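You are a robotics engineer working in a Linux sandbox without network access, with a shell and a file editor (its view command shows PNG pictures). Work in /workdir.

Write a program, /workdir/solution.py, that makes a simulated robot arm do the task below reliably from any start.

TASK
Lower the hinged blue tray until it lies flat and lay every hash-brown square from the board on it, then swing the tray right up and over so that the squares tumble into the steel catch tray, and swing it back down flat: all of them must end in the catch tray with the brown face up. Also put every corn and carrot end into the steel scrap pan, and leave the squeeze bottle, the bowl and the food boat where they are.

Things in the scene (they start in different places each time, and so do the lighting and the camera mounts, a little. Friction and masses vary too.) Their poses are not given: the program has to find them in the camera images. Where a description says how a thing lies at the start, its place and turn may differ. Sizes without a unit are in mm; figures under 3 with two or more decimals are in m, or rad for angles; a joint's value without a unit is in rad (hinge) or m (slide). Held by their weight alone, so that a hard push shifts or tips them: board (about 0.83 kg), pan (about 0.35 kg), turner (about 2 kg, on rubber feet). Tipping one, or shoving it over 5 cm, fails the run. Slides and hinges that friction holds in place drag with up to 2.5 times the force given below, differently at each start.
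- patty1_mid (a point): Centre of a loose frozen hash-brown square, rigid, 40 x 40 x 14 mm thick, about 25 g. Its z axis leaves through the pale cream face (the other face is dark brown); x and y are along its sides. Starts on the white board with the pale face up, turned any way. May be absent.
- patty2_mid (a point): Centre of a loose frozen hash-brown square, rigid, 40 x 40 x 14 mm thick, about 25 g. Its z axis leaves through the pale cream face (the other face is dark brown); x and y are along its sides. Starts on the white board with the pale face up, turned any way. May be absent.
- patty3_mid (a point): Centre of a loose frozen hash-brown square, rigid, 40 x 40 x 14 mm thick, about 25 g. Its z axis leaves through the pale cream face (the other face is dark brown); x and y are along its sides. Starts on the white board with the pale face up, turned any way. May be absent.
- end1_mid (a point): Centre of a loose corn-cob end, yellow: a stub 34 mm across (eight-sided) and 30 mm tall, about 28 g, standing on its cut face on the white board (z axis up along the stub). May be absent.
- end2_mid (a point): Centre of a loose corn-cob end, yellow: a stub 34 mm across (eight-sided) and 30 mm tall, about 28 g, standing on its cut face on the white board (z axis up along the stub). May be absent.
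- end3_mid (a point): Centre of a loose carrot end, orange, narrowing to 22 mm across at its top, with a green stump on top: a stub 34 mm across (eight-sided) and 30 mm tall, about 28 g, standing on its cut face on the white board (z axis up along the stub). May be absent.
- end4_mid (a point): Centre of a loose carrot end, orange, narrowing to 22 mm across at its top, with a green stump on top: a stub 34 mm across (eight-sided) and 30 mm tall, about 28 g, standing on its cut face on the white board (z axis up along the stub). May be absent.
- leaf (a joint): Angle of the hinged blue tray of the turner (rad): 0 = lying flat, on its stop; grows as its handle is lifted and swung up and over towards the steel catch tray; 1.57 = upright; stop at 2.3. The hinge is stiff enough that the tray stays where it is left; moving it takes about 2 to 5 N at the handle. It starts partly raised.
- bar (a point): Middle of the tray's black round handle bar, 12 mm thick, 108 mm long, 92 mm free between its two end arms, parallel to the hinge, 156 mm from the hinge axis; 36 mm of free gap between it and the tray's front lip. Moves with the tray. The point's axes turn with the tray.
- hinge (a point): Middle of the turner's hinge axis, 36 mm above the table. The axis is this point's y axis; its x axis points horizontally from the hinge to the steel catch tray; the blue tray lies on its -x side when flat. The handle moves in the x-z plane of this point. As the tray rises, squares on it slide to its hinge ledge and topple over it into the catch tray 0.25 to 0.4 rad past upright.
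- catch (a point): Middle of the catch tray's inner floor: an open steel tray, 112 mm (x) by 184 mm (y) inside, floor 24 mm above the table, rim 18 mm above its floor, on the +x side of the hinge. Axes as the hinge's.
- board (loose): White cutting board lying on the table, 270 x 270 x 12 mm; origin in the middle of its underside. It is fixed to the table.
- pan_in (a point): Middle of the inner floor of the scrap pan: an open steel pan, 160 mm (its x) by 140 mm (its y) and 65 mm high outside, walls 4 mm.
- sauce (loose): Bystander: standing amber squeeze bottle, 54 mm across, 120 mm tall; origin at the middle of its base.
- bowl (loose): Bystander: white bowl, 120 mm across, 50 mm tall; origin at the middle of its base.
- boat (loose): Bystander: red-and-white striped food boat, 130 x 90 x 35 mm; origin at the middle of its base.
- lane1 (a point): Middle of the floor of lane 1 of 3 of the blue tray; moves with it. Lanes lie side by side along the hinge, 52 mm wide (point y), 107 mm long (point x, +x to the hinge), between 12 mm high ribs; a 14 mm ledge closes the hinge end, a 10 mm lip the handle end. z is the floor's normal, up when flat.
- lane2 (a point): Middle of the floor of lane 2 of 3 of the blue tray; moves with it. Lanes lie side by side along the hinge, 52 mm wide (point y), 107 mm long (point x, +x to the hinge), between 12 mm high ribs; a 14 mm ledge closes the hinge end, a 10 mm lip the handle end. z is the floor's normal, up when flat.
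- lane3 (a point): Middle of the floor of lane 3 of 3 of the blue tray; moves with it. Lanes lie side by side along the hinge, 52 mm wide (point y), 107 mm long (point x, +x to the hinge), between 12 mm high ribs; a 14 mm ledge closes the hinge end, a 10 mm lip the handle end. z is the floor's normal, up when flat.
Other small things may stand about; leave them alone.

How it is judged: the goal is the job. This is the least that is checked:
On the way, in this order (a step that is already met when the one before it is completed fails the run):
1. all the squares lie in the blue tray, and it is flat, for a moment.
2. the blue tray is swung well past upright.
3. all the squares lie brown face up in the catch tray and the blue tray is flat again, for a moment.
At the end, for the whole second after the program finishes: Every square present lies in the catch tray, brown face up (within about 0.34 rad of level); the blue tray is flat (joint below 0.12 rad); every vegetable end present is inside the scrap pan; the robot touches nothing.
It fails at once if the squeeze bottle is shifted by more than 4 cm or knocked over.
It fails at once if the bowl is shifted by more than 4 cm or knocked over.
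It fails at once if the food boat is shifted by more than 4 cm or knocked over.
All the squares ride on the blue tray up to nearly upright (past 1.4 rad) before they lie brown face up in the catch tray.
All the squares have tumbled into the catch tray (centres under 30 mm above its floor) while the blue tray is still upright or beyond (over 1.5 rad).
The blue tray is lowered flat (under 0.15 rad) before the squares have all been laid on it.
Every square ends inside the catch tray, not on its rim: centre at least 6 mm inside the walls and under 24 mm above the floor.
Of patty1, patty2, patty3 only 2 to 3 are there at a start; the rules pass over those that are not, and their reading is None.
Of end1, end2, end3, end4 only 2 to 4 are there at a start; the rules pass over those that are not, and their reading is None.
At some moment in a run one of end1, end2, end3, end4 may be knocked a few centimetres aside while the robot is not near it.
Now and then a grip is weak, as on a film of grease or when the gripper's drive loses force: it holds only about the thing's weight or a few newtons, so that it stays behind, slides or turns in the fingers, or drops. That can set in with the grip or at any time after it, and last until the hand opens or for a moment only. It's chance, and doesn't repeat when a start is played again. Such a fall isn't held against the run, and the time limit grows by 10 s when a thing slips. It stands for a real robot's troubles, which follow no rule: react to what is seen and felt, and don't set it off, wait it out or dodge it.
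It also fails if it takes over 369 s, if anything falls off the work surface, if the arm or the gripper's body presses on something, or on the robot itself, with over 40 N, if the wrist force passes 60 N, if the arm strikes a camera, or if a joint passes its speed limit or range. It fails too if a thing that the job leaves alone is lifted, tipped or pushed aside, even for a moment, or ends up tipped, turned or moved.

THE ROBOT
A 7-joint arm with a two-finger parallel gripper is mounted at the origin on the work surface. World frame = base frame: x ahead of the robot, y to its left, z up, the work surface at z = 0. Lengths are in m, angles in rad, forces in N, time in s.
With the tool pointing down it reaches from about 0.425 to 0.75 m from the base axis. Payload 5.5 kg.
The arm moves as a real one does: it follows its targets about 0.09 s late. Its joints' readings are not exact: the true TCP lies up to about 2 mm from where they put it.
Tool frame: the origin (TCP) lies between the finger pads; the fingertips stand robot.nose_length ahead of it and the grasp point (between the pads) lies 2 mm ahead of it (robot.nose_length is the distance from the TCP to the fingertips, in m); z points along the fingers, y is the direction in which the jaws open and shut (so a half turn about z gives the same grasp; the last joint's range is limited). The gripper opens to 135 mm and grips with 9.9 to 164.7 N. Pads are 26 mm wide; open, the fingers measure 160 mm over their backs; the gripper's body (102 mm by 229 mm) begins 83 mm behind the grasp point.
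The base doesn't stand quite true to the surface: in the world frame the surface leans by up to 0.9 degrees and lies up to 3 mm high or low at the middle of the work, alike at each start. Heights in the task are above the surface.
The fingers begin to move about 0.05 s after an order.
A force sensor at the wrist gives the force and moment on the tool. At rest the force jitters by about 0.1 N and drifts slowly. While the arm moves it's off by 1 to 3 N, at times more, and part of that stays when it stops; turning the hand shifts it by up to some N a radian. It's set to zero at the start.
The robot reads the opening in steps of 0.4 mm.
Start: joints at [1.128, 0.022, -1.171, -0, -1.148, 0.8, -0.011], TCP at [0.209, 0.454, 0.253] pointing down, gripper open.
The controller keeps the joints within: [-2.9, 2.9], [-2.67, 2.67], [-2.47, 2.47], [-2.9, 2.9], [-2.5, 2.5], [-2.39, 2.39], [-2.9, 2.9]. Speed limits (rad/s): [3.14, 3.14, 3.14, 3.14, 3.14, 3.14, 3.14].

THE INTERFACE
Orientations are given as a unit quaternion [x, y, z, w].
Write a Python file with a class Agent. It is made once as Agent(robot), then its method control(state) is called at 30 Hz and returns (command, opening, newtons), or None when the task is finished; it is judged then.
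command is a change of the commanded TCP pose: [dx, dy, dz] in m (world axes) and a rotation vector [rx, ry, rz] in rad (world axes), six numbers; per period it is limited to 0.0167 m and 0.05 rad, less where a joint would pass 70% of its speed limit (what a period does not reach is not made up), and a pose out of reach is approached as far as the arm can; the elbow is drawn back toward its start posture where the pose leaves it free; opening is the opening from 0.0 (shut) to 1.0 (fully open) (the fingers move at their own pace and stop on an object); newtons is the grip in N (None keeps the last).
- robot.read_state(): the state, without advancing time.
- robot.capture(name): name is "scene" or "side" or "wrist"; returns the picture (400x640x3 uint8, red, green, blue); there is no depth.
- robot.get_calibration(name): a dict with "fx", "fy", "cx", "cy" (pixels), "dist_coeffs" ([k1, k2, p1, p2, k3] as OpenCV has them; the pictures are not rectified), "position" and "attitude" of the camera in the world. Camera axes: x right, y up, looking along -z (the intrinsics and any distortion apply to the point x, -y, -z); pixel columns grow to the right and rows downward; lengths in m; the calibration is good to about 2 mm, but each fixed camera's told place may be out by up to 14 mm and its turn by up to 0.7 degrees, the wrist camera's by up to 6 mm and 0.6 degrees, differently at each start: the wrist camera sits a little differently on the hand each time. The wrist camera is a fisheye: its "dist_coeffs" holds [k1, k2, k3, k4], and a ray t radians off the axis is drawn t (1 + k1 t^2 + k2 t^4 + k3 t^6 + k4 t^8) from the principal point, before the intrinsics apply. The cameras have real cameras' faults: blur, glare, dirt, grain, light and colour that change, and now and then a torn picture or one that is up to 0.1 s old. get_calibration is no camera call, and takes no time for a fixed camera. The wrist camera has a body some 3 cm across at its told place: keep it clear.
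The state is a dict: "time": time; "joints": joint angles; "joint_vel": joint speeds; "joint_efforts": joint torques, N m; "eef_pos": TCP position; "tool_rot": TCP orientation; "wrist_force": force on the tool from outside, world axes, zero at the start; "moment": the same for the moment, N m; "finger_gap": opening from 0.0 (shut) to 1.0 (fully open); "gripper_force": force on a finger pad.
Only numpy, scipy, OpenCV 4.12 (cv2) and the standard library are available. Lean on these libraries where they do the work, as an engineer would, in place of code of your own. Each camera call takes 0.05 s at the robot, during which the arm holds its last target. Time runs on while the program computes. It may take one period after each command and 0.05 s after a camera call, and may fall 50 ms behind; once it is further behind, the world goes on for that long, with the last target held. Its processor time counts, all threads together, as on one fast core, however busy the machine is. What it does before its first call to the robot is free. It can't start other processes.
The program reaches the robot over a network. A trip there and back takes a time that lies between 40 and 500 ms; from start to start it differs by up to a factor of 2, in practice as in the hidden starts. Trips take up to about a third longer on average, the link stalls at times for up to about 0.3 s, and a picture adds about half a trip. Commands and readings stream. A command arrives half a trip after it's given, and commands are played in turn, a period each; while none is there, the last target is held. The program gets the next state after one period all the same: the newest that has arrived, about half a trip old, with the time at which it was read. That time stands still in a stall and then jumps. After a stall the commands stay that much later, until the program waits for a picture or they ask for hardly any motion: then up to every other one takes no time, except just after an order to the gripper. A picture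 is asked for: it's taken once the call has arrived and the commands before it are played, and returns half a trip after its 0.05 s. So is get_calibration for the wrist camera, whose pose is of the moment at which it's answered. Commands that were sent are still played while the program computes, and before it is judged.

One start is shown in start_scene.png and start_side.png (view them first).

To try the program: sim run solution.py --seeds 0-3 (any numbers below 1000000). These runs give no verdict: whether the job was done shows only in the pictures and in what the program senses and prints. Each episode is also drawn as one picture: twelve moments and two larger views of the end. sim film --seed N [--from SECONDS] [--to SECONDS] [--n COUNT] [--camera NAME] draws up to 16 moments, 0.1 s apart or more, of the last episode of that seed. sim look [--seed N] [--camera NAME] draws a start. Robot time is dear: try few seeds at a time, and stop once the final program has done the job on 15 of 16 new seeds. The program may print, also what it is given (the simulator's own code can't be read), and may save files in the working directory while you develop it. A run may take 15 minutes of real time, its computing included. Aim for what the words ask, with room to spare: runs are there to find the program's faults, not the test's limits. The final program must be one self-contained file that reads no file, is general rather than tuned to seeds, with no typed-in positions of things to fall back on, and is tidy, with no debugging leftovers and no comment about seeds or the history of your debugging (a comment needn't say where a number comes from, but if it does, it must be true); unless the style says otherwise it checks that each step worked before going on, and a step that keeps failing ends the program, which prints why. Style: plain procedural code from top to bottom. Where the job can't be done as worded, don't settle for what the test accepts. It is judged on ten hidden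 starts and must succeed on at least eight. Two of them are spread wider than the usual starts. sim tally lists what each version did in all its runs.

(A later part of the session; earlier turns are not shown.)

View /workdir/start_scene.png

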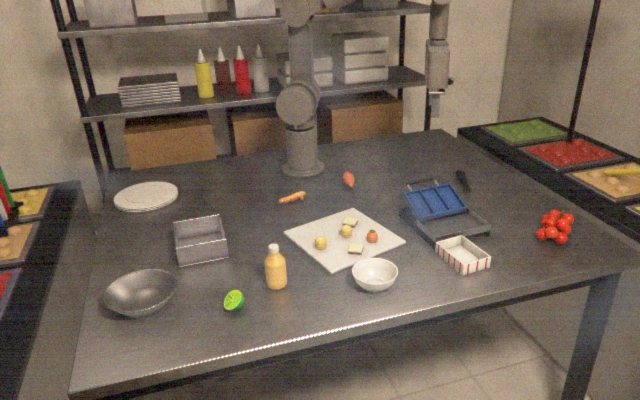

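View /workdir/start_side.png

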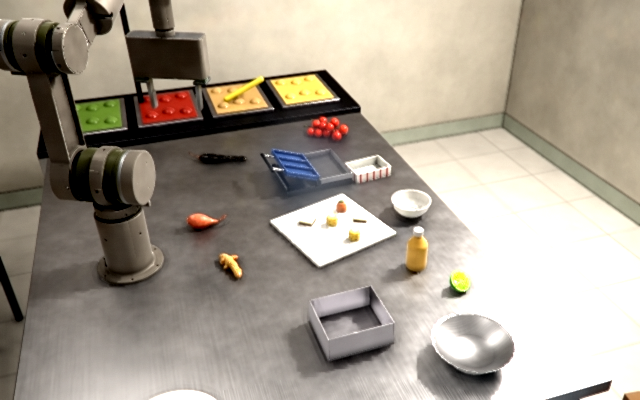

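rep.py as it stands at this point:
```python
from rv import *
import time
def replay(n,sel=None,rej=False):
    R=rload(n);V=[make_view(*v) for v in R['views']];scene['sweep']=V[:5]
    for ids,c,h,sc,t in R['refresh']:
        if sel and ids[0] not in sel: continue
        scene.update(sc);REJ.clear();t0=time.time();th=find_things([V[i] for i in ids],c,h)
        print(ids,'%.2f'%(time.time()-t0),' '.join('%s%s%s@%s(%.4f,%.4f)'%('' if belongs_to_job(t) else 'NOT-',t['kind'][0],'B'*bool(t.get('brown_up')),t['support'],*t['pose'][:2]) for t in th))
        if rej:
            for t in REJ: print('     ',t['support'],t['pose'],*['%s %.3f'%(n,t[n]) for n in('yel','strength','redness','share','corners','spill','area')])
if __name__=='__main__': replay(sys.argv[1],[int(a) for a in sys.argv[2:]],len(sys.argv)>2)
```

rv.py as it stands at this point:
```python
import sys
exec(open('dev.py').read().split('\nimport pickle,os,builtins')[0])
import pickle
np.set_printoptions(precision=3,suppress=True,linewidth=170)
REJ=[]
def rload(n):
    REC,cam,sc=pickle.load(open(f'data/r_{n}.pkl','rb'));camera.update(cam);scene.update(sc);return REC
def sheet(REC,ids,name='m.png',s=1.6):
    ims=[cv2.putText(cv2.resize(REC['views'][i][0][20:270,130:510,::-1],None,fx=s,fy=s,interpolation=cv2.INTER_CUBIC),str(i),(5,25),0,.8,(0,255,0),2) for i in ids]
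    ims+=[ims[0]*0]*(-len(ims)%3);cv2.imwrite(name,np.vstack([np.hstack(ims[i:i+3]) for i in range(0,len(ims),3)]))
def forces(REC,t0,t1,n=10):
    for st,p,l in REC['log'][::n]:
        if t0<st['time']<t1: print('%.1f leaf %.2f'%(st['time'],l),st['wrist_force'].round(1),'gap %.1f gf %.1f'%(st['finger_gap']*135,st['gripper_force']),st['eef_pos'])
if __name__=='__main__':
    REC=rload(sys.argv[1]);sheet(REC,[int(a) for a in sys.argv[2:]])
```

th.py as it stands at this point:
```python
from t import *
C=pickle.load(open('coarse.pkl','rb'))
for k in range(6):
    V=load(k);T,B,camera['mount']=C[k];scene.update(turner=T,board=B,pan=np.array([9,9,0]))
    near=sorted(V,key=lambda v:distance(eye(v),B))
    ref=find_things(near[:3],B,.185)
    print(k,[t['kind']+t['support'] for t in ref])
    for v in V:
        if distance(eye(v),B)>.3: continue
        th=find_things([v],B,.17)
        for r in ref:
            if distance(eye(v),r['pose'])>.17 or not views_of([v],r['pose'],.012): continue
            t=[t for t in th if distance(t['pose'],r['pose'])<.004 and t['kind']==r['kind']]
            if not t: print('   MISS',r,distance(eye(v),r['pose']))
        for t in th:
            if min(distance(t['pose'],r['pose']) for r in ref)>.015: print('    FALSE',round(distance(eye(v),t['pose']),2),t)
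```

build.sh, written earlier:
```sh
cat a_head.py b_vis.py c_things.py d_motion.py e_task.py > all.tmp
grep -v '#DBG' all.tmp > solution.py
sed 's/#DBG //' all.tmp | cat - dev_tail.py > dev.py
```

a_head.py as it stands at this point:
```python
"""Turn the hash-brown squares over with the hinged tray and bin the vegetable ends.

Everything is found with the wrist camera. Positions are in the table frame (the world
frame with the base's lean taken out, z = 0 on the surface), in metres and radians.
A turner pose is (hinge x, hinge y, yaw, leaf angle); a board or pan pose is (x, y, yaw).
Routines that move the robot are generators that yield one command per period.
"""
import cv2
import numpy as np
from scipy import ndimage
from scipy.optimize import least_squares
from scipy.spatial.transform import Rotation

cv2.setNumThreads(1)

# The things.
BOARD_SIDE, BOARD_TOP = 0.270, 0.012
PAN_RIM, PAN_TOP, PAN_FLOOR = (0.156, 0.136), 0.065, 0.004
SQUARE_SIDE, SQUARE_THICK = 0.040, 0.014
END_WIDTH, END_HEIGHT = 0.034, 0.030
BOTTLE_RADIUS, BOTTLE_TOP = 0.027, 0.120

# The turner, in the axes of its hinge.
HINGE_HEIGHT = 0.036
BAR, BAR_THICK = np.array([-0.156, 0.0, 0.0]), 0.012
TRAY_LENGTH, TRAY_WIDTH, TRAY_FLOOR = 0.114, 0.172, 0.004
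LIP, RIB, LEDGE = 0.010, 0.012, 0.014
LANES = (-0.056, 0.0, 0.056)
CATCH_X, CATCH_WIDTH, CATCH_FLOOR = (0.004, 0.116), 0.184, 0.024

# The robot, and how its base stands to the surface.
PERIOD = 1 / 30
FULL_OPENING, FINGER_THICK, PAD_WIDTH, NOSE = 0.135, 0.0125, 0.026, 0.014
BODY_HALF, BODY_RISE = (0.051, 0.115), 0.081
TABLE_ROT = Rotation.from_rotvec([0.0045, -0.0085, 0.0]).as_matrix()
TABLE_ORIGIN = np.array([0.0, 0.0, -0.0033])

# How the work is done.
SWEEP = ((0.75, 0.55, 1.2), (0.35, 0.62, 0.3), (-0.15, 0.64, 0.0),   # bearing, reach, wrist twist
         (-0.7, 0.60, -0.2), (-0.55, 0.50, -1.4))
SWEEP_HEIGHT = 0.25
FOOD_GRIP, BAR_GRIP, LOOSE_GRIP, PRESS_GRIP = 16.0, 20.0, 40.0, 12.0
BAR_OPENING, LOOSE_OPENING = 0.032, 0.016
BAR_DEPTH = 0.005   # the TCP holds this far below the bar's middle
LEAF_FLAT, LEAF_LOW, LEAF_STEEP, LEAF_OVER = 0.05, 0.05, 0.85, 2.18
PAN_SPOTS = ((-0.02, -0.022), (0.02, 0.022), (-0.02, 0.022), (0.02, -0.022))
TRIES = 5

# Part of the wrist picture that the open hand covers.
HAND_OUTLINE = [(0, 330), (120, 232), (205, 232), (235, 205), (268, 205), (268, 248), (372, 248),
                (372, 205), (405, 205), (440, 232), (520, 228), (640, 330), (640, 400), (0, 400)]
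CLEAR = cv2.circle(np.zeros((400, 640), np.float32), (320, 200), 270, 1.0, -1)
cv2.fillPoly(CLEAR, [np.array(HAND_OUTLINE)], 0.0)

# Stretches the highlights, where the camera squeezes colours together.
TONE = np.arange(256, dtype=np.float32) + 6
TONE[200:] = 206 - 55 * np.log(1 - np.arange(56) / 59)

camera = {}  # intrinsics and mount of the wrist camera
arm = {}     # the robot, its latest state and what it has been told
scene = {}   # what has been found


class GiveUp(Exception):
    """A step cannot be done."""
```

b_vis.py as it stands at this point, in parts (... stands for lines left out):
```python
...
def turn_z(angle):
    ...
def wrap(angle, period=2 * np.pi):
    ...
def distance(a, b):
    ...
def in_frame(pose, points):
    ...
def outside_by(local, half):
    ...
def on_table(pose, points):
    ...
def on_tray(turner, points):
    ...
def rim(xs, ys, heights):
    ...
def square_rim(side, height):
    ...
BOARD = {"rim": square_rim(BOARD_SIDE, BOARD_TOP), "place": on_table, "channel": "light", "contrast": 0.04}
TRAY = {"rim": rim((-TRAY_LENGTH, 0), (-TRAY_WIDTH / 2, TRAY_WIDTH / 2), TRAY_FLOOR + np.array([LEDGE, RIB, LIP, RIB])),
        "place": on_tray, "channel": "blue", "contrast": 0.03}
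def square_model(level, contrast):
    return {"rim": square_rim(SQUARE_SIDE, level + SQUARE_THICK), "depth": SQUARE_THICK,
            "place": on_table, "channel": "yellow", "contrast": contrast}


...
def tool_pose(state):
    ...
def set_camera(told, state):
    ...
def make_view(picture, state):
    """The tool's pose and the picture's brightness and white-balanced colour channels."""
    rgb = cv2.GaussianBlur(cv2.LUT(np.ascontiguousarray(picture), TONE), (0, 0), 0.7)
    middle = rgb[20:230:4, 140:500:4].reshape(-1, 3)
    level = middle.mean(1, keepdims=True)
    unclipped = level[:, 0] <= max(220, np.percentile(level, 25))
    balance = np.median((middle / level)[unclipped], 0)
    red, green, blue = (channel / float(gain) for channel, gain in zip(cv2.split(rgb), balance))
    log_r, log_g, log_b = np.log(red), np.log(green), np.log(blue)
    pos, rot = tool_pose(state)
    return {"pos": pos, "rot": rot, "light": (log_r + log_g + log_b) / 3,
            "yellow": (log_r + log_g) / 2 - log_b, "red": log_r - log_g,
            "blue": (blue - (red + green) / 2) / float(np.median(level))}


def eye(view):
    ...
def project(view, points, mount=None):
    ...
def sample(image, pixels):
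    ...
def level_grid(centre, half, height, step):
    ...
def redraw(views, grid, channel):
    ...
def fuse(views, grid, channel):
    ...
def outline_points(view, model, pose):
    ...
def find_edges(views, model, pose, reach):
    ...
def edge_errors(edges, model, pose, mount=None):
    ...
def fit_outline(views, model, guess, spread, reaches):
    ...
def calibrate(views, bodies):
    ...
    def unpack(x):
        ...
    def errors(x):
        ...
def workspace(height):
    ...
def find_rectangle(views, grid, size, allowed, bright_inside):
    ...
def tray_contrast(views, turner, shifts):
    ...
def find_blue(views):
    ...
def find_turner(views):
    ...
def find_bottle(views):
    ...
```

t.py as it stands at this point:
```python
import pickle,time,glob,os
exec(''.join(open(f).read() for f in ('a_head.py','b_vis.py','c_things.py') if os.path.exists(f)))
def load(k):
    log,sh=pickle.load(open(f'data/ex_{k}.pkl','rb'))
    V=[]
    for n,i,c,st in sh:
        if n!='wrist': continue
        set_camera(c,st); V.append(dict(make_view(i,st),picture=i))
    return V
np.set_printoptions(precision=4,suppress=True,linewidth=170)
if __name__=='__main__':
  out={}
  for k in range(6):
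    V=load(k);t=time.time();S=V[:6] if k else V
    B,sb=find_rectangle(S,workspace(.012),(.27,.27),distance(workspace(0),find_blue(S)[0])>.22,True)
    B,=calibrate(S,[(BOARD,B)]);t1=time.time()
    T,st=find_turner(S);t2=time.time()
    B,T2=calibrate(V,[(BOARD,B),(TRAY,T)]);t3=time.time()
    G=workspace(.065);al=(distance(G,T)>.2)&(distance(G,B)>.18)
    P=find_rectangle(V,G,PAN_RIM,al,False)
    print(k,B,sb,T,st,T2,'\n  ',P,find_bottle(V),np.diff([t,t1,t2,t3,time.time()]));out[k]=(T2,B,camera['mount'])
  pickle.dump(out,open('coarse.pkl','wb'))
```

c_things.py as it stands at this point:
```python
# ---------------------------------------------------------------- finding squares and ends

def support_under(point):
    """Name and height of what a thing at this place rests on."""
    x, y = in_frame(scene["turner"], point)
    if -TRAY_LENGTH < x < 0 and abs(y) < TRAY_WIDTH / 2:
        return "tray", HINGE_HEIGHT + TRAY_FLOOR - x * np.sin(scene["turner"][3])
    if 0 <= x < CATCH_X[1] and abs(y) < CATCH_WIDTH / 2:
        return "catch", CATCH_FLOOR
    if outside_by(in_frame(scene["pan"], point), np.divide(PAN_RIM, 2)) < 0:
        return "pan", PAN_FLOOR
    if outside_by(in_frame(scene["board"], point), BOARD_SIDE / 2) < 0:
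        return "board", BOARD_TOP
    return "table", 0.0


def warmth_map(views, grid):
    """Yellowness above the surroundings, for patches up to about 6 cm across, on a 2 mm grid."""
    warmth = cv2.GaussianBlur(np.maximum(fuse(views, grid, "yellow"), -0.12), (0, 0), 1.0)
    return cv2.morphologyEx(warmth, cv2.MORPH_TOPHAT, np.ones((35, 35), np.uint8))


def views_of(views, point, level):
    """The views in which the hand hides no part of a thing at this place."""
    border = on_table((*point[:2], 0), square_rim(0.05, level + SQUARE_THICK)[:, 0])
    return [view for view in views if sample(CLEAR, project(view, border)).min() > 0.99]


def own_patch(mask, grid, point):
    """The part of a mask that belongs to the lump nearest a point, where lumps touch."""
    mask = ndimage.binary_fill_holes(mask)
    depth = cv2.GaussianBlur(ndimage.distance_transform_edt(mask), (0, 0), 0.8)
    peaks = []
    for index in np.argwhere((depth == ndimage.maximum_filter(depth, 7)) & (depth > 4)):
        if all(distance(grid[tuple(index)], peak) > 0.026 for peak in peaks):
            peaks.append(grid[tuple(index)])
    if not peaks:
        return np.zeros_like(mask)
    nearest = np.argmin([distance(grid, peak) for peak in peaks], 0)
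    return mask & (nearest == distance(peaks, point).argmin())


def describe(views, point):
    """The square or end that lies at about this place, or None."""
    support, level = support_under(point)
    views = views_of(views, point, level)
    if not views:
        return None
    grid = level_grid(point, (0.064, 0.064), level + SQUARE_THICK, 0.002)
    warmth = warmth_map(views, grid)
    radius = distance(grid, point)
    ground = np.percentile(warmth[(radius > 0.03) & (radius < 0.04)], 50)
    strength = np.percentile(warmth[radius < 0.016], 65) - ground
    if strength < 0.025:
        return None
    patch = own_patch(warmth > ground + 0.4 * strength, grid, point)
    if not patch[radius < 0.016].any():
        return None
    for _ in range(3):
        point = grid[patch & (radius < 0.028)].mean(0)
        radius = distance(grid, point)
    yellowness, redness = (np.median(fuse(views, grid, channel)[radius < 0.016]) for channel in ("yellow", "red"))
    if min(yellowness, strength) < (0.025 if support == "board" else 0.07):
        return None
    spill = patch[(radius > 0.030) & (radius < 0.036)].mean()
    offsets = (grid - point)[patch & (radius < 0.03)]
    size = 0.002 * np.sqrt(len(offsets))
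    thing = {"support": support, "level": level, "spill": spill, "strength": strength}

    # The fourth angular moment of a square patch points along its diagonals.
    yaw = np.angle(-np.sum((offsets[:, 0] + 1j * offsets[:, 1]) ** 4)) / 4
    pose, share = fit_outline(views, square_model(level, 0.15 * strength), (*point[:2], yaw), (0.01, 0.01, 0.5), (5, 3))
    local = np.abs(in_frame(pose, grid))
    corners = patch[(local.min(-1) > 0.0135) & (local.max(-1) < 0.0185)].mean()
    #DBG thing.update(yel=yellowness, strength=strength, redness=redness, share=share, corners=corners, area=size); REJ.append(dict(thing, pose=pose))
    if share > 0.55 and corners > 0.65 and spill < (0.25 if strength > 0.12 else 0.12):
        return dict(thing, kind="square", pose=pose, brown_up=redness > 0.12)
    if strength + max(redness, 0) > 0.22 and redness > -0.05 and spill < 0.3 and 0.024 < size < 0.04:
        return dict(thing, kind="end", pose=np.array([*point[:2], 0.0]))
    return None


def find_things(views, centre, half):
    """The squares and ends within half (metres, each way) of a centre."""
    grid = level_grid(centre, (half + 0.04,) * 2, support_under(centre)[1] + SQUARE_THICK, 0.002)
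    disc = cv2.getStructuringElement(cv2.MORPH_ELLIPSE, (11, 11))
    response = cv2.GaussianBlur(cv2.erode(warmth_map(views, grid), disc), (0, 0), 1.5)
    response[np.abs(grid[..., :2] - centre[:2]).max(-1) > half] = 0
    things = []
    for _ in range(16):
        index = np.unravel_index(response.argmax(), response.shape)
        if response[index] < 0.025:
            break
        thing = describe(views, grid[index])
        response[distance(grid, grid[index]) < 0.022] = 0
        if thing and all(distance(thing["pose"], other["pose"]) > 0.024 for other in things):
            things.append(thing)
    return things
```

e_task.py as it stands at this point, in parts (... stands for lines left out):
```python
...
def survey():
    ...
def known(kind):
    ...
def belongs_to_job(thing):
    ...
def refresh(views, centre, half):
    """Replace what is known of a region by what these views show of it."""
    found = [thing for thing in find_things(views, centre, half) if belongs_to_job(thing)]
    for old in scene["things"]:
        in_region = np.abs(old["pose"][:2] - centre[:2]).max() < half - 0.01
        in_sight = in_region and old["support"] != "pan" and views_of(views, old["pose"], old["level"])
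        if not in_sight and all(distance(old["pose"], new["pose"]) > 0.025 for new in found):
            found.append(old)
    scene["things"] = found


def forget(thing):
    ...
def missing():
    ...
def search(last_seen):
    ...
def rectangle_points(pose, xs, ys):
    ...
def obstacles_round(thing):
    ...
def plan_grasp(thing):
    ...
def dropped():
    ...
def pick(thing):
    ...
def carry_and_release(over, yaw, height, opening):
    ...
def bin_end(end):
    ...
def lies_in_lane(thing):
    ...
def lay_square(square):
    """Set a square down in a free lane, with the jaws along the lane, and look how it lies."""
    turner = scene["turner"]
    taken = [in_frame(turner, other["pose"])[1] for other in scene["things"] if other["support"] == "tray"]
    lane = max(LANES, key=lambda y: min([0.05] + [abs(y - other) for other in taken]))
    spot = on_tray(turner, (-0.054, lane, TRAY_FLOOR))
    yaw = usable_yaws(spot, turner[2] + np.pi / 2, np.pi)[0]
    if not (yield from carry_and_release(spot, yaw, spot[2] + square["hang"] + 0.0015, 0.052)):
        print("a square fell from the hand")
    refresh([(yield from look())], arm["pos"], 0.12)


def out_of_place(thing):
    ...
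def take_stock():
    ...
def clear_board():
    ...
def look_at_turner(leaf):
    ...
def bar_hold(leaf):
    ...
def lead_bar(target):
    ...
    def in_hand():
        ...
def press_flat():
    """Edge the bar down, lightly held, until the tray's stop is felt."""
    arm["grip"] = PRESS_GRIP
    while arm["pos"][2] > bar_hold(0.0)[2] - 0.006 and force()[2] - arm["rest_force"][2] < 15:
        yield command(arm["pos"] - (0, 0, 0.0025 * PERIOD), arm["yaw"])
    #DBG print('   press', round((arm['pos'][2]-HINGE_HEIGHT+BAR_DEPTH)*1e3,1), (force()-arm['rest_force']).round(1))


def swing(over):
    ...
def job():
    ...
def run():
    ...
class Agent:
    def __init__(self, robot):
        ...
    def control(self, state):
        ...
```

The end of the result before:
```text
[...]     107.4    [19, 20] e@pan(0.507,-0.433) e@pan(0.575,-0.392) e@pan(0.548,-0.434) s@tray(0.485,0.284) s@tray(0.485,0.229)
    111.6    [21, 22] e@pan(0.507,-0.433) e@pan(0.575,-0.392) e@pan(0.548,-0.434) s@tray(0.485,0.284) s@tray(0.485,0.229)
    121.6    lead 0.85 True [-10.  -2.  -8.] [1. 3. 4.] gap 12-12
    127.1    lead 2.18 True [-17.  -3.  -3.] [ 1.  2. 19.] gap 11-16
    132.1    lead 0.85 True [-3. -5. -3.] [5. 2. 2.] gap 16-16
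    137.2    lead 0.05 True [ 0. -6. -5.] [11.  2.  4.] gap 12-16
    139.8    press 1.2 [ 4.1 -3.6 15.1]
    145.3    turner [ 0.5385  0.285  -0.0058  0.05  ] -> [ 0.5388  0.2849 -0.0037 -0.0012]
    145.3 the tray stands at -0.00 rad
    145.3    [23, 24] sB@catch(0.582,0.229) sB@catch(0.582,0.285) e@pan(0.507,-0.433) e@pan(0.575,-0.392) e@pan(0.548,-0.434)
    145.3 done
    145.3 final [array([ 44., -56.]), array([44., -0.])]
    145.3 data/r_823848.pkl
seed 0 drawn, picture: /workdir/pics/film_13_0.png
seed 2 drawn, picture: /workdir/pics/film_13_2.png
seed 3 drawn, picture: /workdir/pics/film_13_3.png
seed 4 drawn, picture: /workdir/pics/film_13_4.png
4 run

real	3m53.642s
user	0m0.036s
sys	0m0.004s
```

```bash
cd /workdir; python3 rep.py 825671 12 18 30 32 46; python3 rep.py 809378 14 15 17 31; python3 rv.py 825671 12 18 30 31 32 46; cp m.png m2.png; python3 rv.py 809378 14 15 17 31 34 38;  python3 -c "
from rv import *
R=rload(828079);forces(R,151,162,12)"
```

View /workdir/m2.png

View /workdir/m.png

```text
[12] 0.11 e@board(0.6083,-0.1614) s@board(0.4591,-0.0126) e@board(0.6536,-0.1084) s@board(0.5890,0.0030) e@board(0.4727,-0.1214)
      board [ 0.507 -0.198  0.146] yel 0.168 strength 0.152 redness 0.005 share 0.536 corners 0.760 spill 0.000 area 0.039
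      board [ 0.609 -0.163 -0.812] yel 0.299 strength 0.308 redness 0.068 share 0.321 corners 0.000 spill 0.000 area 0.033
      board [ 0.459 -0.013 -0.257] yel 0.152 strength 0.153 redness 0.004 share 0.607 corners 0.920 spill 0.000 area 0.040
      board [ 0.655 -0.108  0.233] yel 0.264 strength 0.266 redness 0.055 share 0.286 corners 0.040 spill 0.000 area 0.034
      board [0.589 0.003 0.447] yel 0.106 strength 0.120 redness -0.006 share 0.786 corners 0.960 spill 0.000 area 0.040
      board [ 0.473 -0.121  0.348] yel 0.240 strength 0.234 redness 0.254 share 0.000 corners 0.000 spill 0.000 area 0.030
      board [ 0.507 -0.198  0.146] yel 0.168 strength 0.115 redness 0.005 share 0.536 corners 0.880 spill 0.000 area 0.041
      board [ 0.537 -0.085 -0.27 ] yel 0.095 strength 0.157 redness 0.108 share 0.214 corners 0.042 spill 0.000 area 0.022
[18] 0.05 s@board(0.5045,-0.1960) e@board(0.6058,-0.1588)
      board [ 0.504 -0.196  0.218] yel 0.139 strength 0.123 redness 0.005 share 0.643 corners 0.880 spill 0.000 area 0.040
      board [ 0.606 -0.159  0.718] yel 0.236 strength 0.230 redness 0.068 share 0.000 corners 0.000 spill 0.000 area 0.031
      table [ 0.69  -0.273  0.722] yel 0.124 strength 0.114 redness 0.066 share 0.464 corners 1.000 spill 0.074 area 0.045
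      table [ 0.691 -0.273  0.599] yel 0.133 strength 0.111 redness 0.071 share 0.321 corners 0.909 spill 0.068 area 0.044
[30, 31] 0.14 e@pan(0.3617,-0.4302) e@pan(0.4077,-0.4380) e@pan(0.4241,-0.4024) e@pan(0.3885,-0.3798) s@board(0.5081,-0.1945) NOT-e@table(0.2629,-0.1351)
      pan [ 0.364 -0.438 -0.361] yel 0.548 strength 0.545 redness 0.407 share 0.339 corners 0.167 spill 0.000 area 0.033
      pan [ 0.406 -0.436 -0.446] yel 0.502 strength 0.499 redness 0.090 share 0.429 corners 0.083 spill 0.000 area 0.034
      pan [ 0.424 -0.402 -0.047] yel 0.463 strength 0.461 redness 0.089 share 0.321 corners 0.111 spill 0.000 area 0.034
      pan [ 0.391 -0.383 -0.97 ] yel 0.301 strength 0.316 redness 0.257 share 0.143 corners 0.000 spill 0.000 area 0.030
      board [ 0.508 -0.195  0.229] yel 0.164 strength 0.154 redness 0.009 share 0.875 corners 1.000 spill 0.000 area 0.040
      pan [ 0.427 -0.399  0.18 ] yel 0.384 strength 0.144 redness 0.093 share 0.393 corners 0.481 spill 0.013 area 0.042
      table [ 0.264 -0.128 -0.973] yel 0.429 strength 0.093 redness 0.220 share 0.289 corners 0.444 spill 0.032 area 0.040
      pan [ 0.408 -0.436 -1.157] yel 0.505 strength 0.340 redness 0.090 share 0.286 corners 0.179 spill 0.000 area 0.036
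[32, 33] 0.07 s@board(0.5080,-0.1960) s@board(0.5883,0.0025)
      board [ 0.46  -0.013 -0.261] yel 0.165 strength 0.153 redness 0.007 share 0.500 corners 0.840 spill 0.000 area 0.039
      board [ 0.508 -0.196  0.236] yel 0.182 strength 0.154 redness 0.008 share 1.000 corners 1.000 spill 0.000 area 0.041
      board [0.588 0.003 0.411] yel 0.137 strength 0.135 redness 0.005 share 0.750 corners 1.000 spill 0.000 area 0.040
[46, 47] 0.09 sB@catch(0.6019,0.4236) sB@catch(0.5974,0.3672)
      catch [ 0.602  0.424 -0.073] yel 0.120 strength 0.170 redness 0.193 share 0.865 corners 1.000 spill 0.000 area 0.039
      catch [ 0.597  0.367 -0.073] yel 0.108 strength 0.193 redness 0.202 share 0.875 corners 0.931 spill 0.000 area 0.039
      catch [ 0.602  0.424 -0.083] yel 0.116 strength 0.098 redness 0.186 share 0.863 corners 0.778 spill 0.283 area 0.042
[14] 0.04 e@board(0.5554,0.0482) s@board(0.6011,-0.0735)
      board [0.555 0.046 0.309] yel 0.455 strength 0.422 redness 0.092 share 0.071 corners 0.000 spill 0.000 area 0.033
      board [0.532 0.004 0.296] yel 0.226 strength 0.184 redness 0.007 share 0.500 corners 0.826 spill 0.000 area 0.040
      board [ 0.601 -0.073  0.157] yel 0.226 strength 0.173 redness 0.006 share 1.000 corners 1.000 spill 0.000 area 0.042
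[15, 16] 0.11 e@board(0.5555,0.0489) s@board(0.6006,-0.0724) e@pan(0.6369,-0.2273)
      board [ 0.553  0.048 -0.707] yel 0.409 strength 0.382 redness 0.088 share 0.268 corners 0.083 spill 0.000 area 0.034
      board [0.533 0.004 0.29 ] yel 0.224 strength 0.172 redness 0.007 share 0.500 corners 0.800 spill 0.000 area 0.040
      board [ 0.601 -0.072  0.165] yel 0.233 strength 0.176 redness 0.007 share 0.893 corners 0.960 spill 0.000 area 0.041
      pan [ 0.635 -0.227  0.897] yel 0.565 strength 0.533 redness 0.398 share 0.286 corners 0.000 spill 0.000 area 0.033
      table [ 0.781 -0.049  0.817] yel 0.092 strength 0.073 redness -0.003 share 0.296 corners 0.885 spill 0.266 area 0.047
[17, 18] 0.15 e@pan(0.6384,-0.2264) e@pan(0.6110,-0.2604) e@board(0.5572,0.0502) s@board(0.6021,-0.0718) s@board(0.5354,0.0061) e@board(0.4338,0.1073)
      pan [ 0.638 -0.226  0.561] yel 0.486 strength 0.483 redness 0.358 share 0.000 corners 0.000 spill 0.000 area 0.029
      pan [ 0.612 -0.262 -0.778] yel 0.555 strength 0.524 redness 0.104 share 0.393 corners 0.083 spill 0.000 area 0.034
      board [0.558 0.054 0.698] yel 0.436 strength 0.414 redness 0.093 share 0.250 corners 0.250 spill 0.007 area 0.035
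      board [ 0.602 -0.072  0.16 ] yel 0.235 strength 0.184 redness 0.008 share 0.893 corners 1.000 spill 0.000 area 0.041
      board [0.466 0.008 0.152] yel 0.203 strength 0.159 redness 0.012 share 0.536 corners 0.720 spill 0.000 area 0.040
      board [0.535 0.006 0.294] yel 0.201 strength 0.153 redness 0.016 share 0.804 corners 0.920 spill 0.000 area 0.041
      pan [ 0.607 -0.263  0.12 ] yel 0.553 strength 0.249 redness 0.104 share 0.214 corners 0.250 spill 0.000 area 0.036
      board [0.559 0.053 0.024] yel 0.433 strength 0.175 redness 0.093 share 0.268 corners 0.280 spill 0.000 area 0.038
      board [ 0.425  0.108 -0.672] yel 0.324 strength 0.235 redness 0.304 share 0.482 corners 0.292 spill 0.000 area 0.036
      board [ 0.466  0.008 -0.051] yel 0.203 strength 0.144 redness 0.012 share 0.500 corners 0.818 spill 0.000 area 0.042
[31] 0.04 s@tray(0.4827,0.2771) s@tray(0.4891,0.3332)
      tray [ 0.483  0.277 -0.119] yel 0.192 strength 0.313 redness 0.014 share 1.000 corners 1.000 spill 0.000 area 0.039
      tray [ 0.489  0.333 -0.103] yel 0.191 strength 0.315 redness 0.012 share 1.000 corners 1.000 spill 0.000 area 0.040
151.3 leaf 0.85 [2.1 0.7 1.8] gap 15.9 gf 1.0 [0.399 0.318 0.15 ]
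151.7 leaf 0.85 [-0.8  0.1  0.4] gap 10.5 gf 19.9 [0.399 0.318 0.15 ]
152.1 leaf 0.81 [-0.7  0.2  0.5] gap 10.5 gf 19.9 [0.399 0.318 0.15 ]
152.5 leaf 0.70 [2.8 0.1 2.5] gap 10.5 gf 20.0 [0.395 0.318 0.147]
152.9 leaf 0.55 [-2.5 -1.6  7.4] gap 10.5 gf 20.0 [0.384 0.318 0.137]
153.3 leaf 0.39 [-7.7  1.1  9.8] gap 10.5 gf 20.0 [0.369 0.317 0.118]
153.7 leaf 0.23 [-7.9  5.6  7.3] gap 10.5 gf 20.0 [0.356 0.317 0.095]
154.1 leaf 0.11 [-8.1  4.7  6.1] gap 10.5 gf 20.0 [0.348 0.316 0.071]
154.5 leaf 0.05 [-9.5  2.1  4.9] gap 10.5 gf 20.0 [0.344 0.316 0.054]
154.9 leaf 0.05 [-10.   -0.4   4.4] gap 10.5 gf 20.0 [0.343 0.316 0.045]
155.3 leaf 0.05 [-9.5 -1.5  4.3] gap 10.5 gf 20.0 [0.343 0.316 0.044]
155.7 leaf 0.05 [-9.  -2.2  4.1] gap 10.5 gf 20.0 [0.343 0.316 0.044]
156.1 leaf 0.05 [-8.7 -2.6  4.3] gap 10.5 gf 20.0 [0.344 0.316 0.044]
156.5 leaf 0.05 [-7.1 -1.5 -0.4] gap 10.8 gf 12.0 [0.344 0.316 0.043]
156.9 leaf 0.05 [-9.  -0.8  3.4] gap 10.8 gf 12.0 [0.344 0.316 0.043]
157.3 leaf 0.05 [-9.9  0.5  3.5] gap 10.8 gf 12.0 [0.344 0.316 0.042]
157.7 leaf 0.05 [-8.9  0.7  3.3] gap 10.8 gf 12.0 [0.344 0.316 0.042]
158.1 leaf 0.05 [-10.2   2.    3.3] gap 10.8 gf 12.0 [0.344 0.316 0.041]
158.5 leaf 0.05 [-8.9  0.7  3.4] gap 10.8 gf 12.0 [0.344 0.316 0.039]
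158.9 leaf 0.05 [-9.   2.7  3.3] gap 10.8 gf 12.0 [0.344 0.316 0.038]
159.3 leaf 0.05 [-9.6  1.5  3.2] gap 10.8 gf 12.0 [0.344 0.316 0.037]
159.7 leaf 0.05 [-9.8  1.7  3.4] gap 10.8 gf 12.0 [0.344 0.316 0.036]
160.1 leaf 0.05 [-9.4  1.2  3.4] gap 10.8 gf 12.0 [0.344 0.316 0.035]
160.5 leaf 0.05 [-8.6 -0.1  2.9] gap 10.8 gf 12.0 [0.344 0.316 0.034]
160.9 leaf 0.05 [-9.3  1.1  3.2] gap 10.8 gf 12.0 [0.344 0.316 0.033]
161.3 leaf 0.05 [-8.7 -0.1  2.9] gap 10.8 gf 12.0 [0.344 0.316 0.032]
161.7 leaf 0.05 [-9.2  1.   2.8] gap 10.8 gf 12.0 [0.344 0.316 0.031]
```

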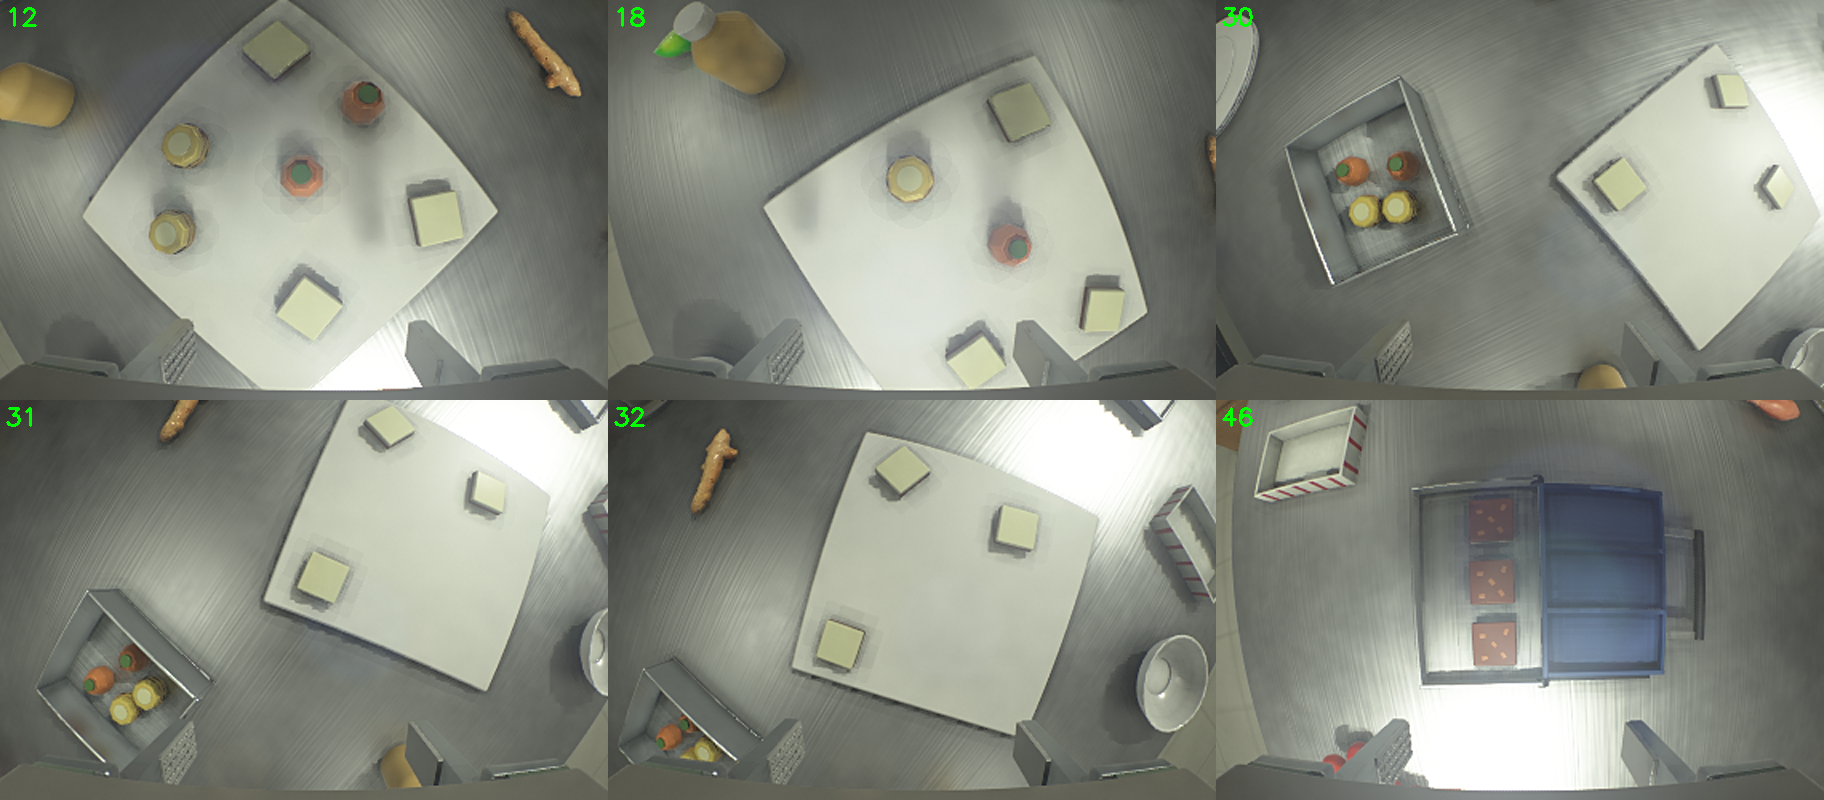

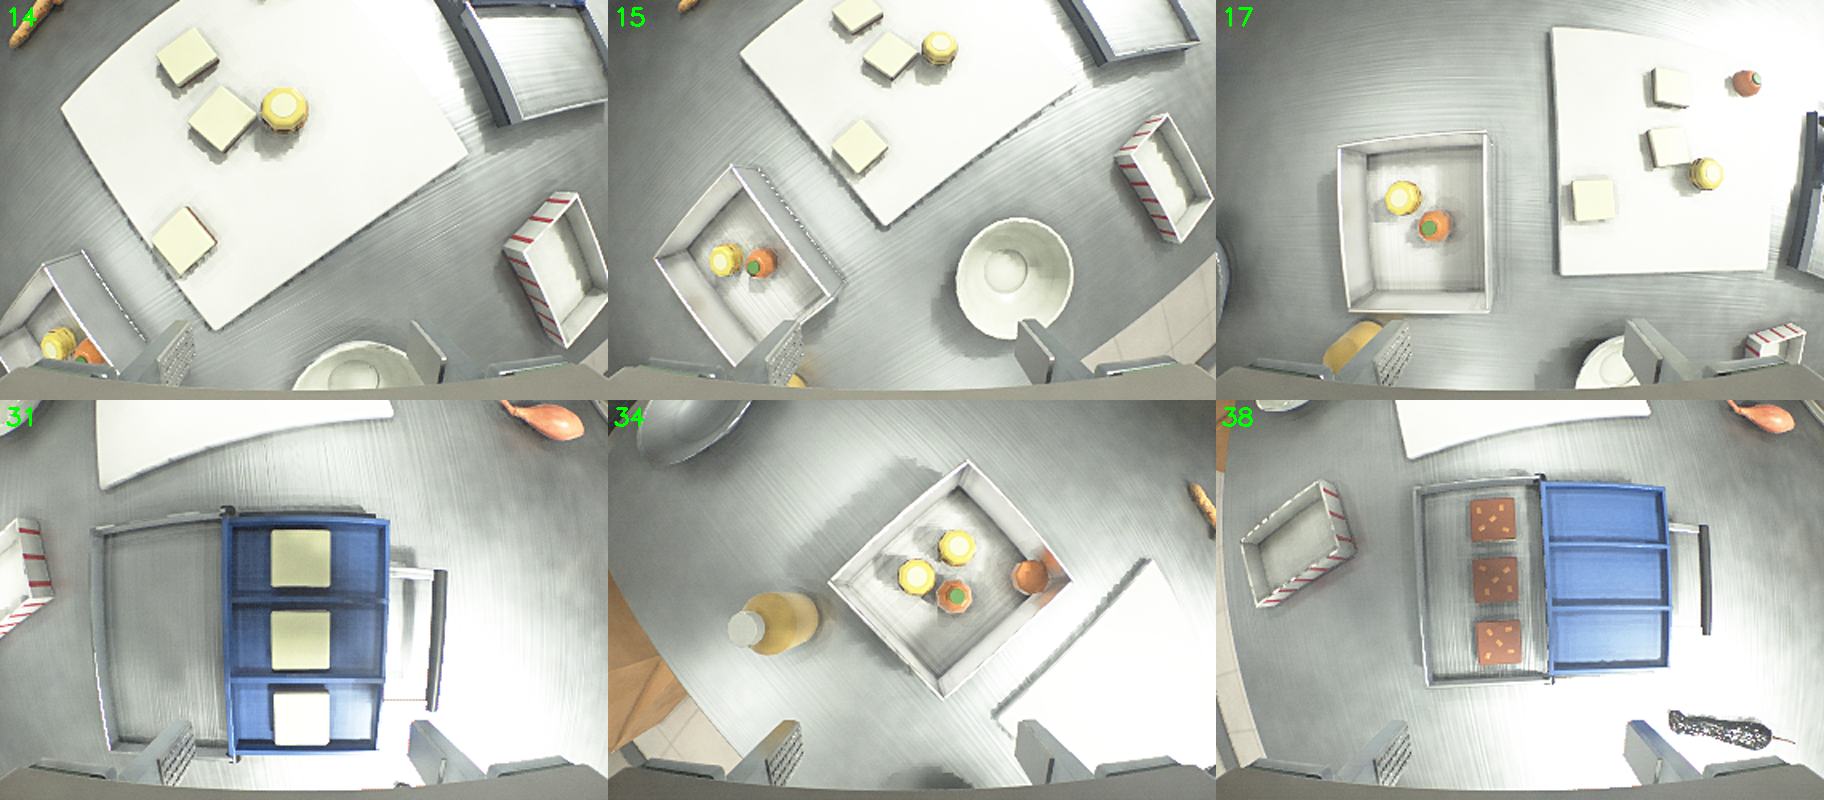

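```bash
cd /workdir; python3 - <<'E'
def sub(f,*pairs):
    s=open(f).read()
    for a,b in pairs:
        assert a in s,(f,a); s=s.replace(a,b)
    open(f,'w').write(s)
sub('a_head.py',("BAR_DEPTH = 0.005","BAR_DEPTH = 0.003"),("0.05, 0.05, 0.85","0.04, 0.05, 0.85"))
sub('b_vis.py',('''    return {"pos": pos, "rot": rot, "light": (log_r + log_g + log_b) / 3,
            "yellow": (log_r + log_g) / 2 - log_b, "red": log_r - log_g,
''','''    yellow, redness = (log_r + log_g) / 2 - log_b, log_r - log_g
    return {"pos": pos, "rot": rot, "light": (log_r + log_g + log_b) / 3,
            "yellow": yellow, "red": redness, "warm": yellow + 0.8 * np.maximum(redness - 0.04, 0),
'''),('''level + SQUARE_THICK), "depth": SQUARE_THICK,
            "place": on_table, "channel": "yellow",''','''level + SQUARE_THICK),
            "place": on_table, "channel": "warm",'''))
sub('c_things.py',('fuse(views, grid, "yellow"), -0.12','fuse(views, grid, "warm"), -0.12'),('"""Yellowness above','"""Warmth of colour above'),
 ('yellowness, redness = (np.median(fuse(views, grid, channel)[radius < 0.016]) for channel in ("yellow", "red"))','colour, redness = (np.median(fuse(views, grid, channel)[radius < 0.016]) for channel in ("warm", "red"))'),
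 ('min(yellowness, strength)','min(colour, strength)'),('yel=yellowness','yel=colour'),
 ('strength + max(redness, 0) > 0.22','strength > 0.19'))
sub('e_task.py',('''        in_sight = in_region and old["support"] != "pan" and views_of(views, old["pose"], old["level"])
''','''        close = [view for view in views if distance(eye(view), old["pose"]) < 0.13]
        in_sight = in_region and old["support"] != "pan" and views_of(close, old["pose"], old["level"])
'''),('''        print("a square fell from the hand")
    refresh([(yield from look())], arm["pos"], 0.12)
''','''        print("a square fell from the hand")
    place = arm["pos"]
    refresh([(yield from look_down_on(place, 0.1, arm["yaw"] - middle_yaw(place)))], place, 0.14)
'''),('arm["pos"][2] > bar_hold(0.0)[2] - 0.006','arm["pos"][2] > NOSE + 0.006'))
E
sh build.sh; for n in 825671 809378 816325; do python3 rep.py $n | sed 's/@board//g'; done; python3 th.py
```

```text
[5, 6, 7] 0.19 e(0.6075,-0.1602) e(0.4749,-0.1199) e(0.6523,-0.1076) s(0.4626,-0.0141) s(0.5082,-0.1952) s(0.5883,0.0010) e(0.5427,-0.0913)
[12] 0.09 s(0.5075,-0.1953) e(0.6081,-0.1614) s(0.4620,-0.0139) e(0.6533,-0.1082) e(0.4740,-0.1207) s(0.5880,0.0012)
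[13, 14] 0.12 e(0.4464,-0.0845) e(0.4755,-0.1195) e(0.5435,-0.0905) s(0.4629,-0.0147) e(0.6066,-0.1626) e(0.6511,-0.1092) s(0.5088,-0.1951) s(0.5888,0.0008)
[15] 0.03 e(0.5447,-0.0919) e(0.6051,-0.1607) e(0.6497,-0.1078) s(0.5885,0.0010)
[16] 0.03 e(0.4434,-0.0853) e(0.5413,-0.0911) s(0.5066,-0.1943) s(0.4617,-0.0134) s(0.5873,0.0015)
[17] 0.04 e(0.5427,-0.0911) e(0.4435,-0.0855) s(0.5071,-0.1948) s(0.4623,-0.0134)
[18] 0.03 s(0.5076,-0.1947) e(0.6058,-0.1588)
[19, 20] 0.04 e@pan(0.3612,-0.4300) e@pan(0.4092,-0.4335) e@pan(0.4254,-0.3977)
[21, 22] 0.04 e@pan(0.3611,-0.4302) e@pan(0.4095,-0.4340) e@pan(0.4260,-0.3987)
[23, 24] 0.10 e@pan(0.3628,-0.4281) e@pan(0.4086,-0.4362) e@pan(0.4254,-0.4007) s(0.5081,-0.1944) e(0.5426,-0.0927)
[25] 0.03 e(0.5424,-0.0916) s(0.4623,-0.0137) s(0.5078,-0.1954) s(0.5882,0.0013)
[26, 27] 0.11 e@pan(0.4100,-0.4344) e@pan(0.4259,-0.3989) e@pan(0.3895,-0.3779) e@pan(0.3611,-0.4300) s(0.5081,-0.1939)
[28, 29] 0.09 e@pan(0.4096,-0.4339) e@pan(0.4261,-0.3980) e@pan(0.3892,-0.3780) e@pan(0.3612,-0.4301)
[30, 31] 0.12 e@pan(0.3623,-0.4290) e@pan(0.4077,-0.4378) e@pan(0.3886,-0.3794) e@pan(0.4244,-0.4015) s(0.5080,-0.1951)
[32, 33] 0.05 s(0.4629,-0.0140) s(0.5083,-0.1954) s(0.5886,0.0010)
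[34, 35] 0.06 s(0.5888,0.0013) s(0.4632,-0.0143)
[36] 0.02 s(0.5884,0.0005) s(0.4627,-0.0147)
[37] 0.01 s@tray(0.4946,0.3170)
[38] 0.03 s(0.4627,-0.0140)
[39] 0.03 s@tray(0.5003,0.3740) s@tray(0.4948,0.3172)
[40] 0.01 s(0.5074,-0.1951)
[41] 0.04 s@tray(0.5047,0.4304) s@tray(0.5008,0.3750) s@tray(0.4954,0.3189)
[42, 43] 0.05 e@pan(0.3609,-0.4297) e@pan(0.4258,-0.3984) e@pan(0.4091,-0.4343) e@pan(0.3888,-0.3780)
[44, 45] 0.01 
[46, 47] 0.08 sB@catch(0.6006,0.4226) sB@catch(0.5966,0.3672) sB@catch(0.5913,0.3104)
[48, 49] 0.14 sB@catch(0.5966,0.3669) sB@catch(0.5912,0.3105) sB@catch(0.6006,0.4222)
[5, 6, 7] 0.10 e(0.5294,-0.0747) e(0.6092,0.0349) e(0.6205,0.1012) e(0.4328,0.1088) s(0.4685,0.0066) s(0.6014,-0.0713) s(0.5423,0.0082)
[12] 0.02 e(0.6074,0.0328) e(0.6185,0.1000) s(0.5424,0.0073)
[13] 0.04 e(0.5301,-0.0744) s(0.6019,-0.0712) s(0.5362,0.0056) s(0.4689,0.0072) e(0.5586,0.0510)
[14] 0.03 e(0.5556,0.0482) s(0.5355,0.0045) s(0.6017,-0.0725)
[15, 16] 0.07 e@pan(0.6386,-0.2247) e(0.5556,0.0488) s(0.5361,0.0042) s(0.6022,-0.0719)
[17, 18] 0.14 e@pan(0.6384,-0.2262) e@pan(0.6109,-0.2602) e(0.5572,0.0500) s(0.6021,-0.0721) s(0.4688,0.0062) s(0.5363,0.0047) e(0.4338,0.1070)
[19, 20] 0.06 e(0.5579,0.0491) e(0.4325,0.1095) s(0.4689,0.0069) s(0.6019,-0.0712) s(0.5364,0.0054)
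[21] 0.05 e(0.4310,0.1095) s(0.4685,0.0061) s(0.5354,0.0048) e(0.5600,0.0463)
[22, 23] 0.12 NOT-sB@table(0.2460,-0.0900) e(0.4299,0.1091) e(0.5590,0.0470) s(0.4687,0.0060) s(0.5356,0.0044) s(0.6018,-0.0726)
[24] 0.05 e(0.4291,0.1088) s(0.4683,0.0058) s(0.5353,0.0045)
[25] 0.04 e(0.5565,0.0472) s(0.5357,0.0047) s(0.4680,0.0059) s(0.6013,-0.0719)
[26] 0.03 s(0.6013,-0.0717) s(0.5354,0.0048)
[27] 0.01 s@tray(0.4824,0.2777)
[28] 0.02 s(0.5351,0.0044) s(0.4680,0.0061)
[29] 0.03 s@tray(0.4829,0.2782) s@tray(0.4895,0.3336)
[30] 0.03 s(0.5357,0.0048)
[31] 0.04 s@tray(0.4827,0.2771) s@tray(0.4891,0.3332)
[32, 33] 0.07 s@tray(0.4839,0.2782) s@tray(0.4902,0.3333) s@tray(0.4958,0.3903)
[34, 35] 0.07 e@pan(0.5637,-0.1940) e@pan(0.6401,-0.2237) e@pan(0.6569,-0.2601) e@pan(0.6092,-0.2590)
[36, 37] 0.01 
[38, 39] 0.06 sB@catch(0.5766,0.2670) sB@catch(0.5883,0.3784) sB@catch(0.5825,0.3223)
[5, 6, 7] 0.09 e(0.5873,0.0498) e(0.4697,-0.0911) e(0.6069,-0.0331) e(0.4276,-0.0247) s(0.6009,-0.1258) s(0.5318,-0.0644) s(0.4702,0.0843)
[12] 0.02 e(0.5868,0.0498) s(0.4693,0.0845)
[13] 0.02 e(0.4389,-0.0466) e(0.4238,-0.0134)
[14] 0.02 e(0.6067,-0.0326) s(0.5311,-0.0639)
[15] 0.02 s(0.6009,-0.1260) s(0.5312,-0.0642)
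[16] 0.01 s@tray(0.4064,0.2500)
[17] 0.02 e(0.4235,-0.0176) s(0.4700,0.0839)
[18] 0.02 s@tray(0.4063,0.3059) s@tray(0.4065,0.2503)
[19, 20] 0.05 s@tray(0.4069,0.2518) s@tray(0.4068,0.3083)
[21, 22] 0.03 s@tray(0.4072,0.2517) s@tray(0.4071,0.3083)
[23, 24] 0.14 e(0.4415,-0.0470) s@tray(0.4075,0.2536) s@tray(0.4073,0.3085) e(0.4243,-0.0176) s(0.5320,-0.0646)
[25, 26] 0.05 e(0.4410,-0.0487) e(0.4238,-0.0171) s(0.5318,-0.0649)
[27] 0.02 e(0.4410,-0.0471) e(0.4231,-0.0158) s(0.5323,-0.0630)
[28] 0.01 s@tray(0.4060,0.3663)
[29, 30] 0.07 NOT-e@table(0.2613,-0.1299) e(0.4404,-0.0476) e(0.4241,-0.0160) NOT-sB@table(0.2463,-0.0892)
[31] 0.02 e(0.4256,-0.0169)
[32, 33] 0.04 e@pan(0.4677,-0.4449) e@pan(0.4258,-0.4412) e@pan(0.4268,-0.3932)
[34, 35] 0.04 e@pan(0.4678,-0.4454) e@pan(0.4254,-0.4418) e@pan(0.4263,-0.3938)
[36, 37] 0.07 e(0.4420,-0.0503) e@pan(0.4251,-0.4000) e@pan(0.4674,-0.4449)
[38] 0.02 e(0.4412,-0.0484)
[39, 40] 0.04 sB@catch(0.5072,0.3076) sB@catch(0.5066,0.3639)
[41, 42] 0.05 sB@catch(0.5075,0.3074) sB@catch(0.5070,0.3637) sB@catch(0.5086,0.2511)
0 ['endboard', 'endboard', 'endboard', 'squareboard', 'squareboard', 'endboard', 'squareboard']
   MISS {'support': 'board', 'level': 0.012, 'spill': np.float64(0.0), 'strength': np.float32(0.5239143), 'kind': 'end', 'pose': array([0.4334, 0.1087, 0.    ])} 0.1538623468913642
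1 ['endboard', 'endboard', 'squareboard', 'squareboard', 'squareboard']
2 ['endboard', 'endboard', 'endboard', 'squareboard', 'squareboard']
3 ['endboard', 'endboard', 'squareboard', 'endboard', 'squareboard', 'squareboard', 'endboard']
4 ['endboard', 'endboard', 'endboard', 'endboard', 'squareboard', 'squareboard', 'squareboard']
   MISS {'support': 'board', 'level': 0.012, 'spill': np.float64(0.003194888178913738), 'strength': np.float32(0.11795829), 'kind': 'square', 'pose': array([ 0.471 ,  0.0839, -0.0598]), 'brown_up': np.False_} 0.16412135793397425
5 ['endboard', 'endboard', 'endboard', 'endboard', 'squareboard', 'squareboard']
```

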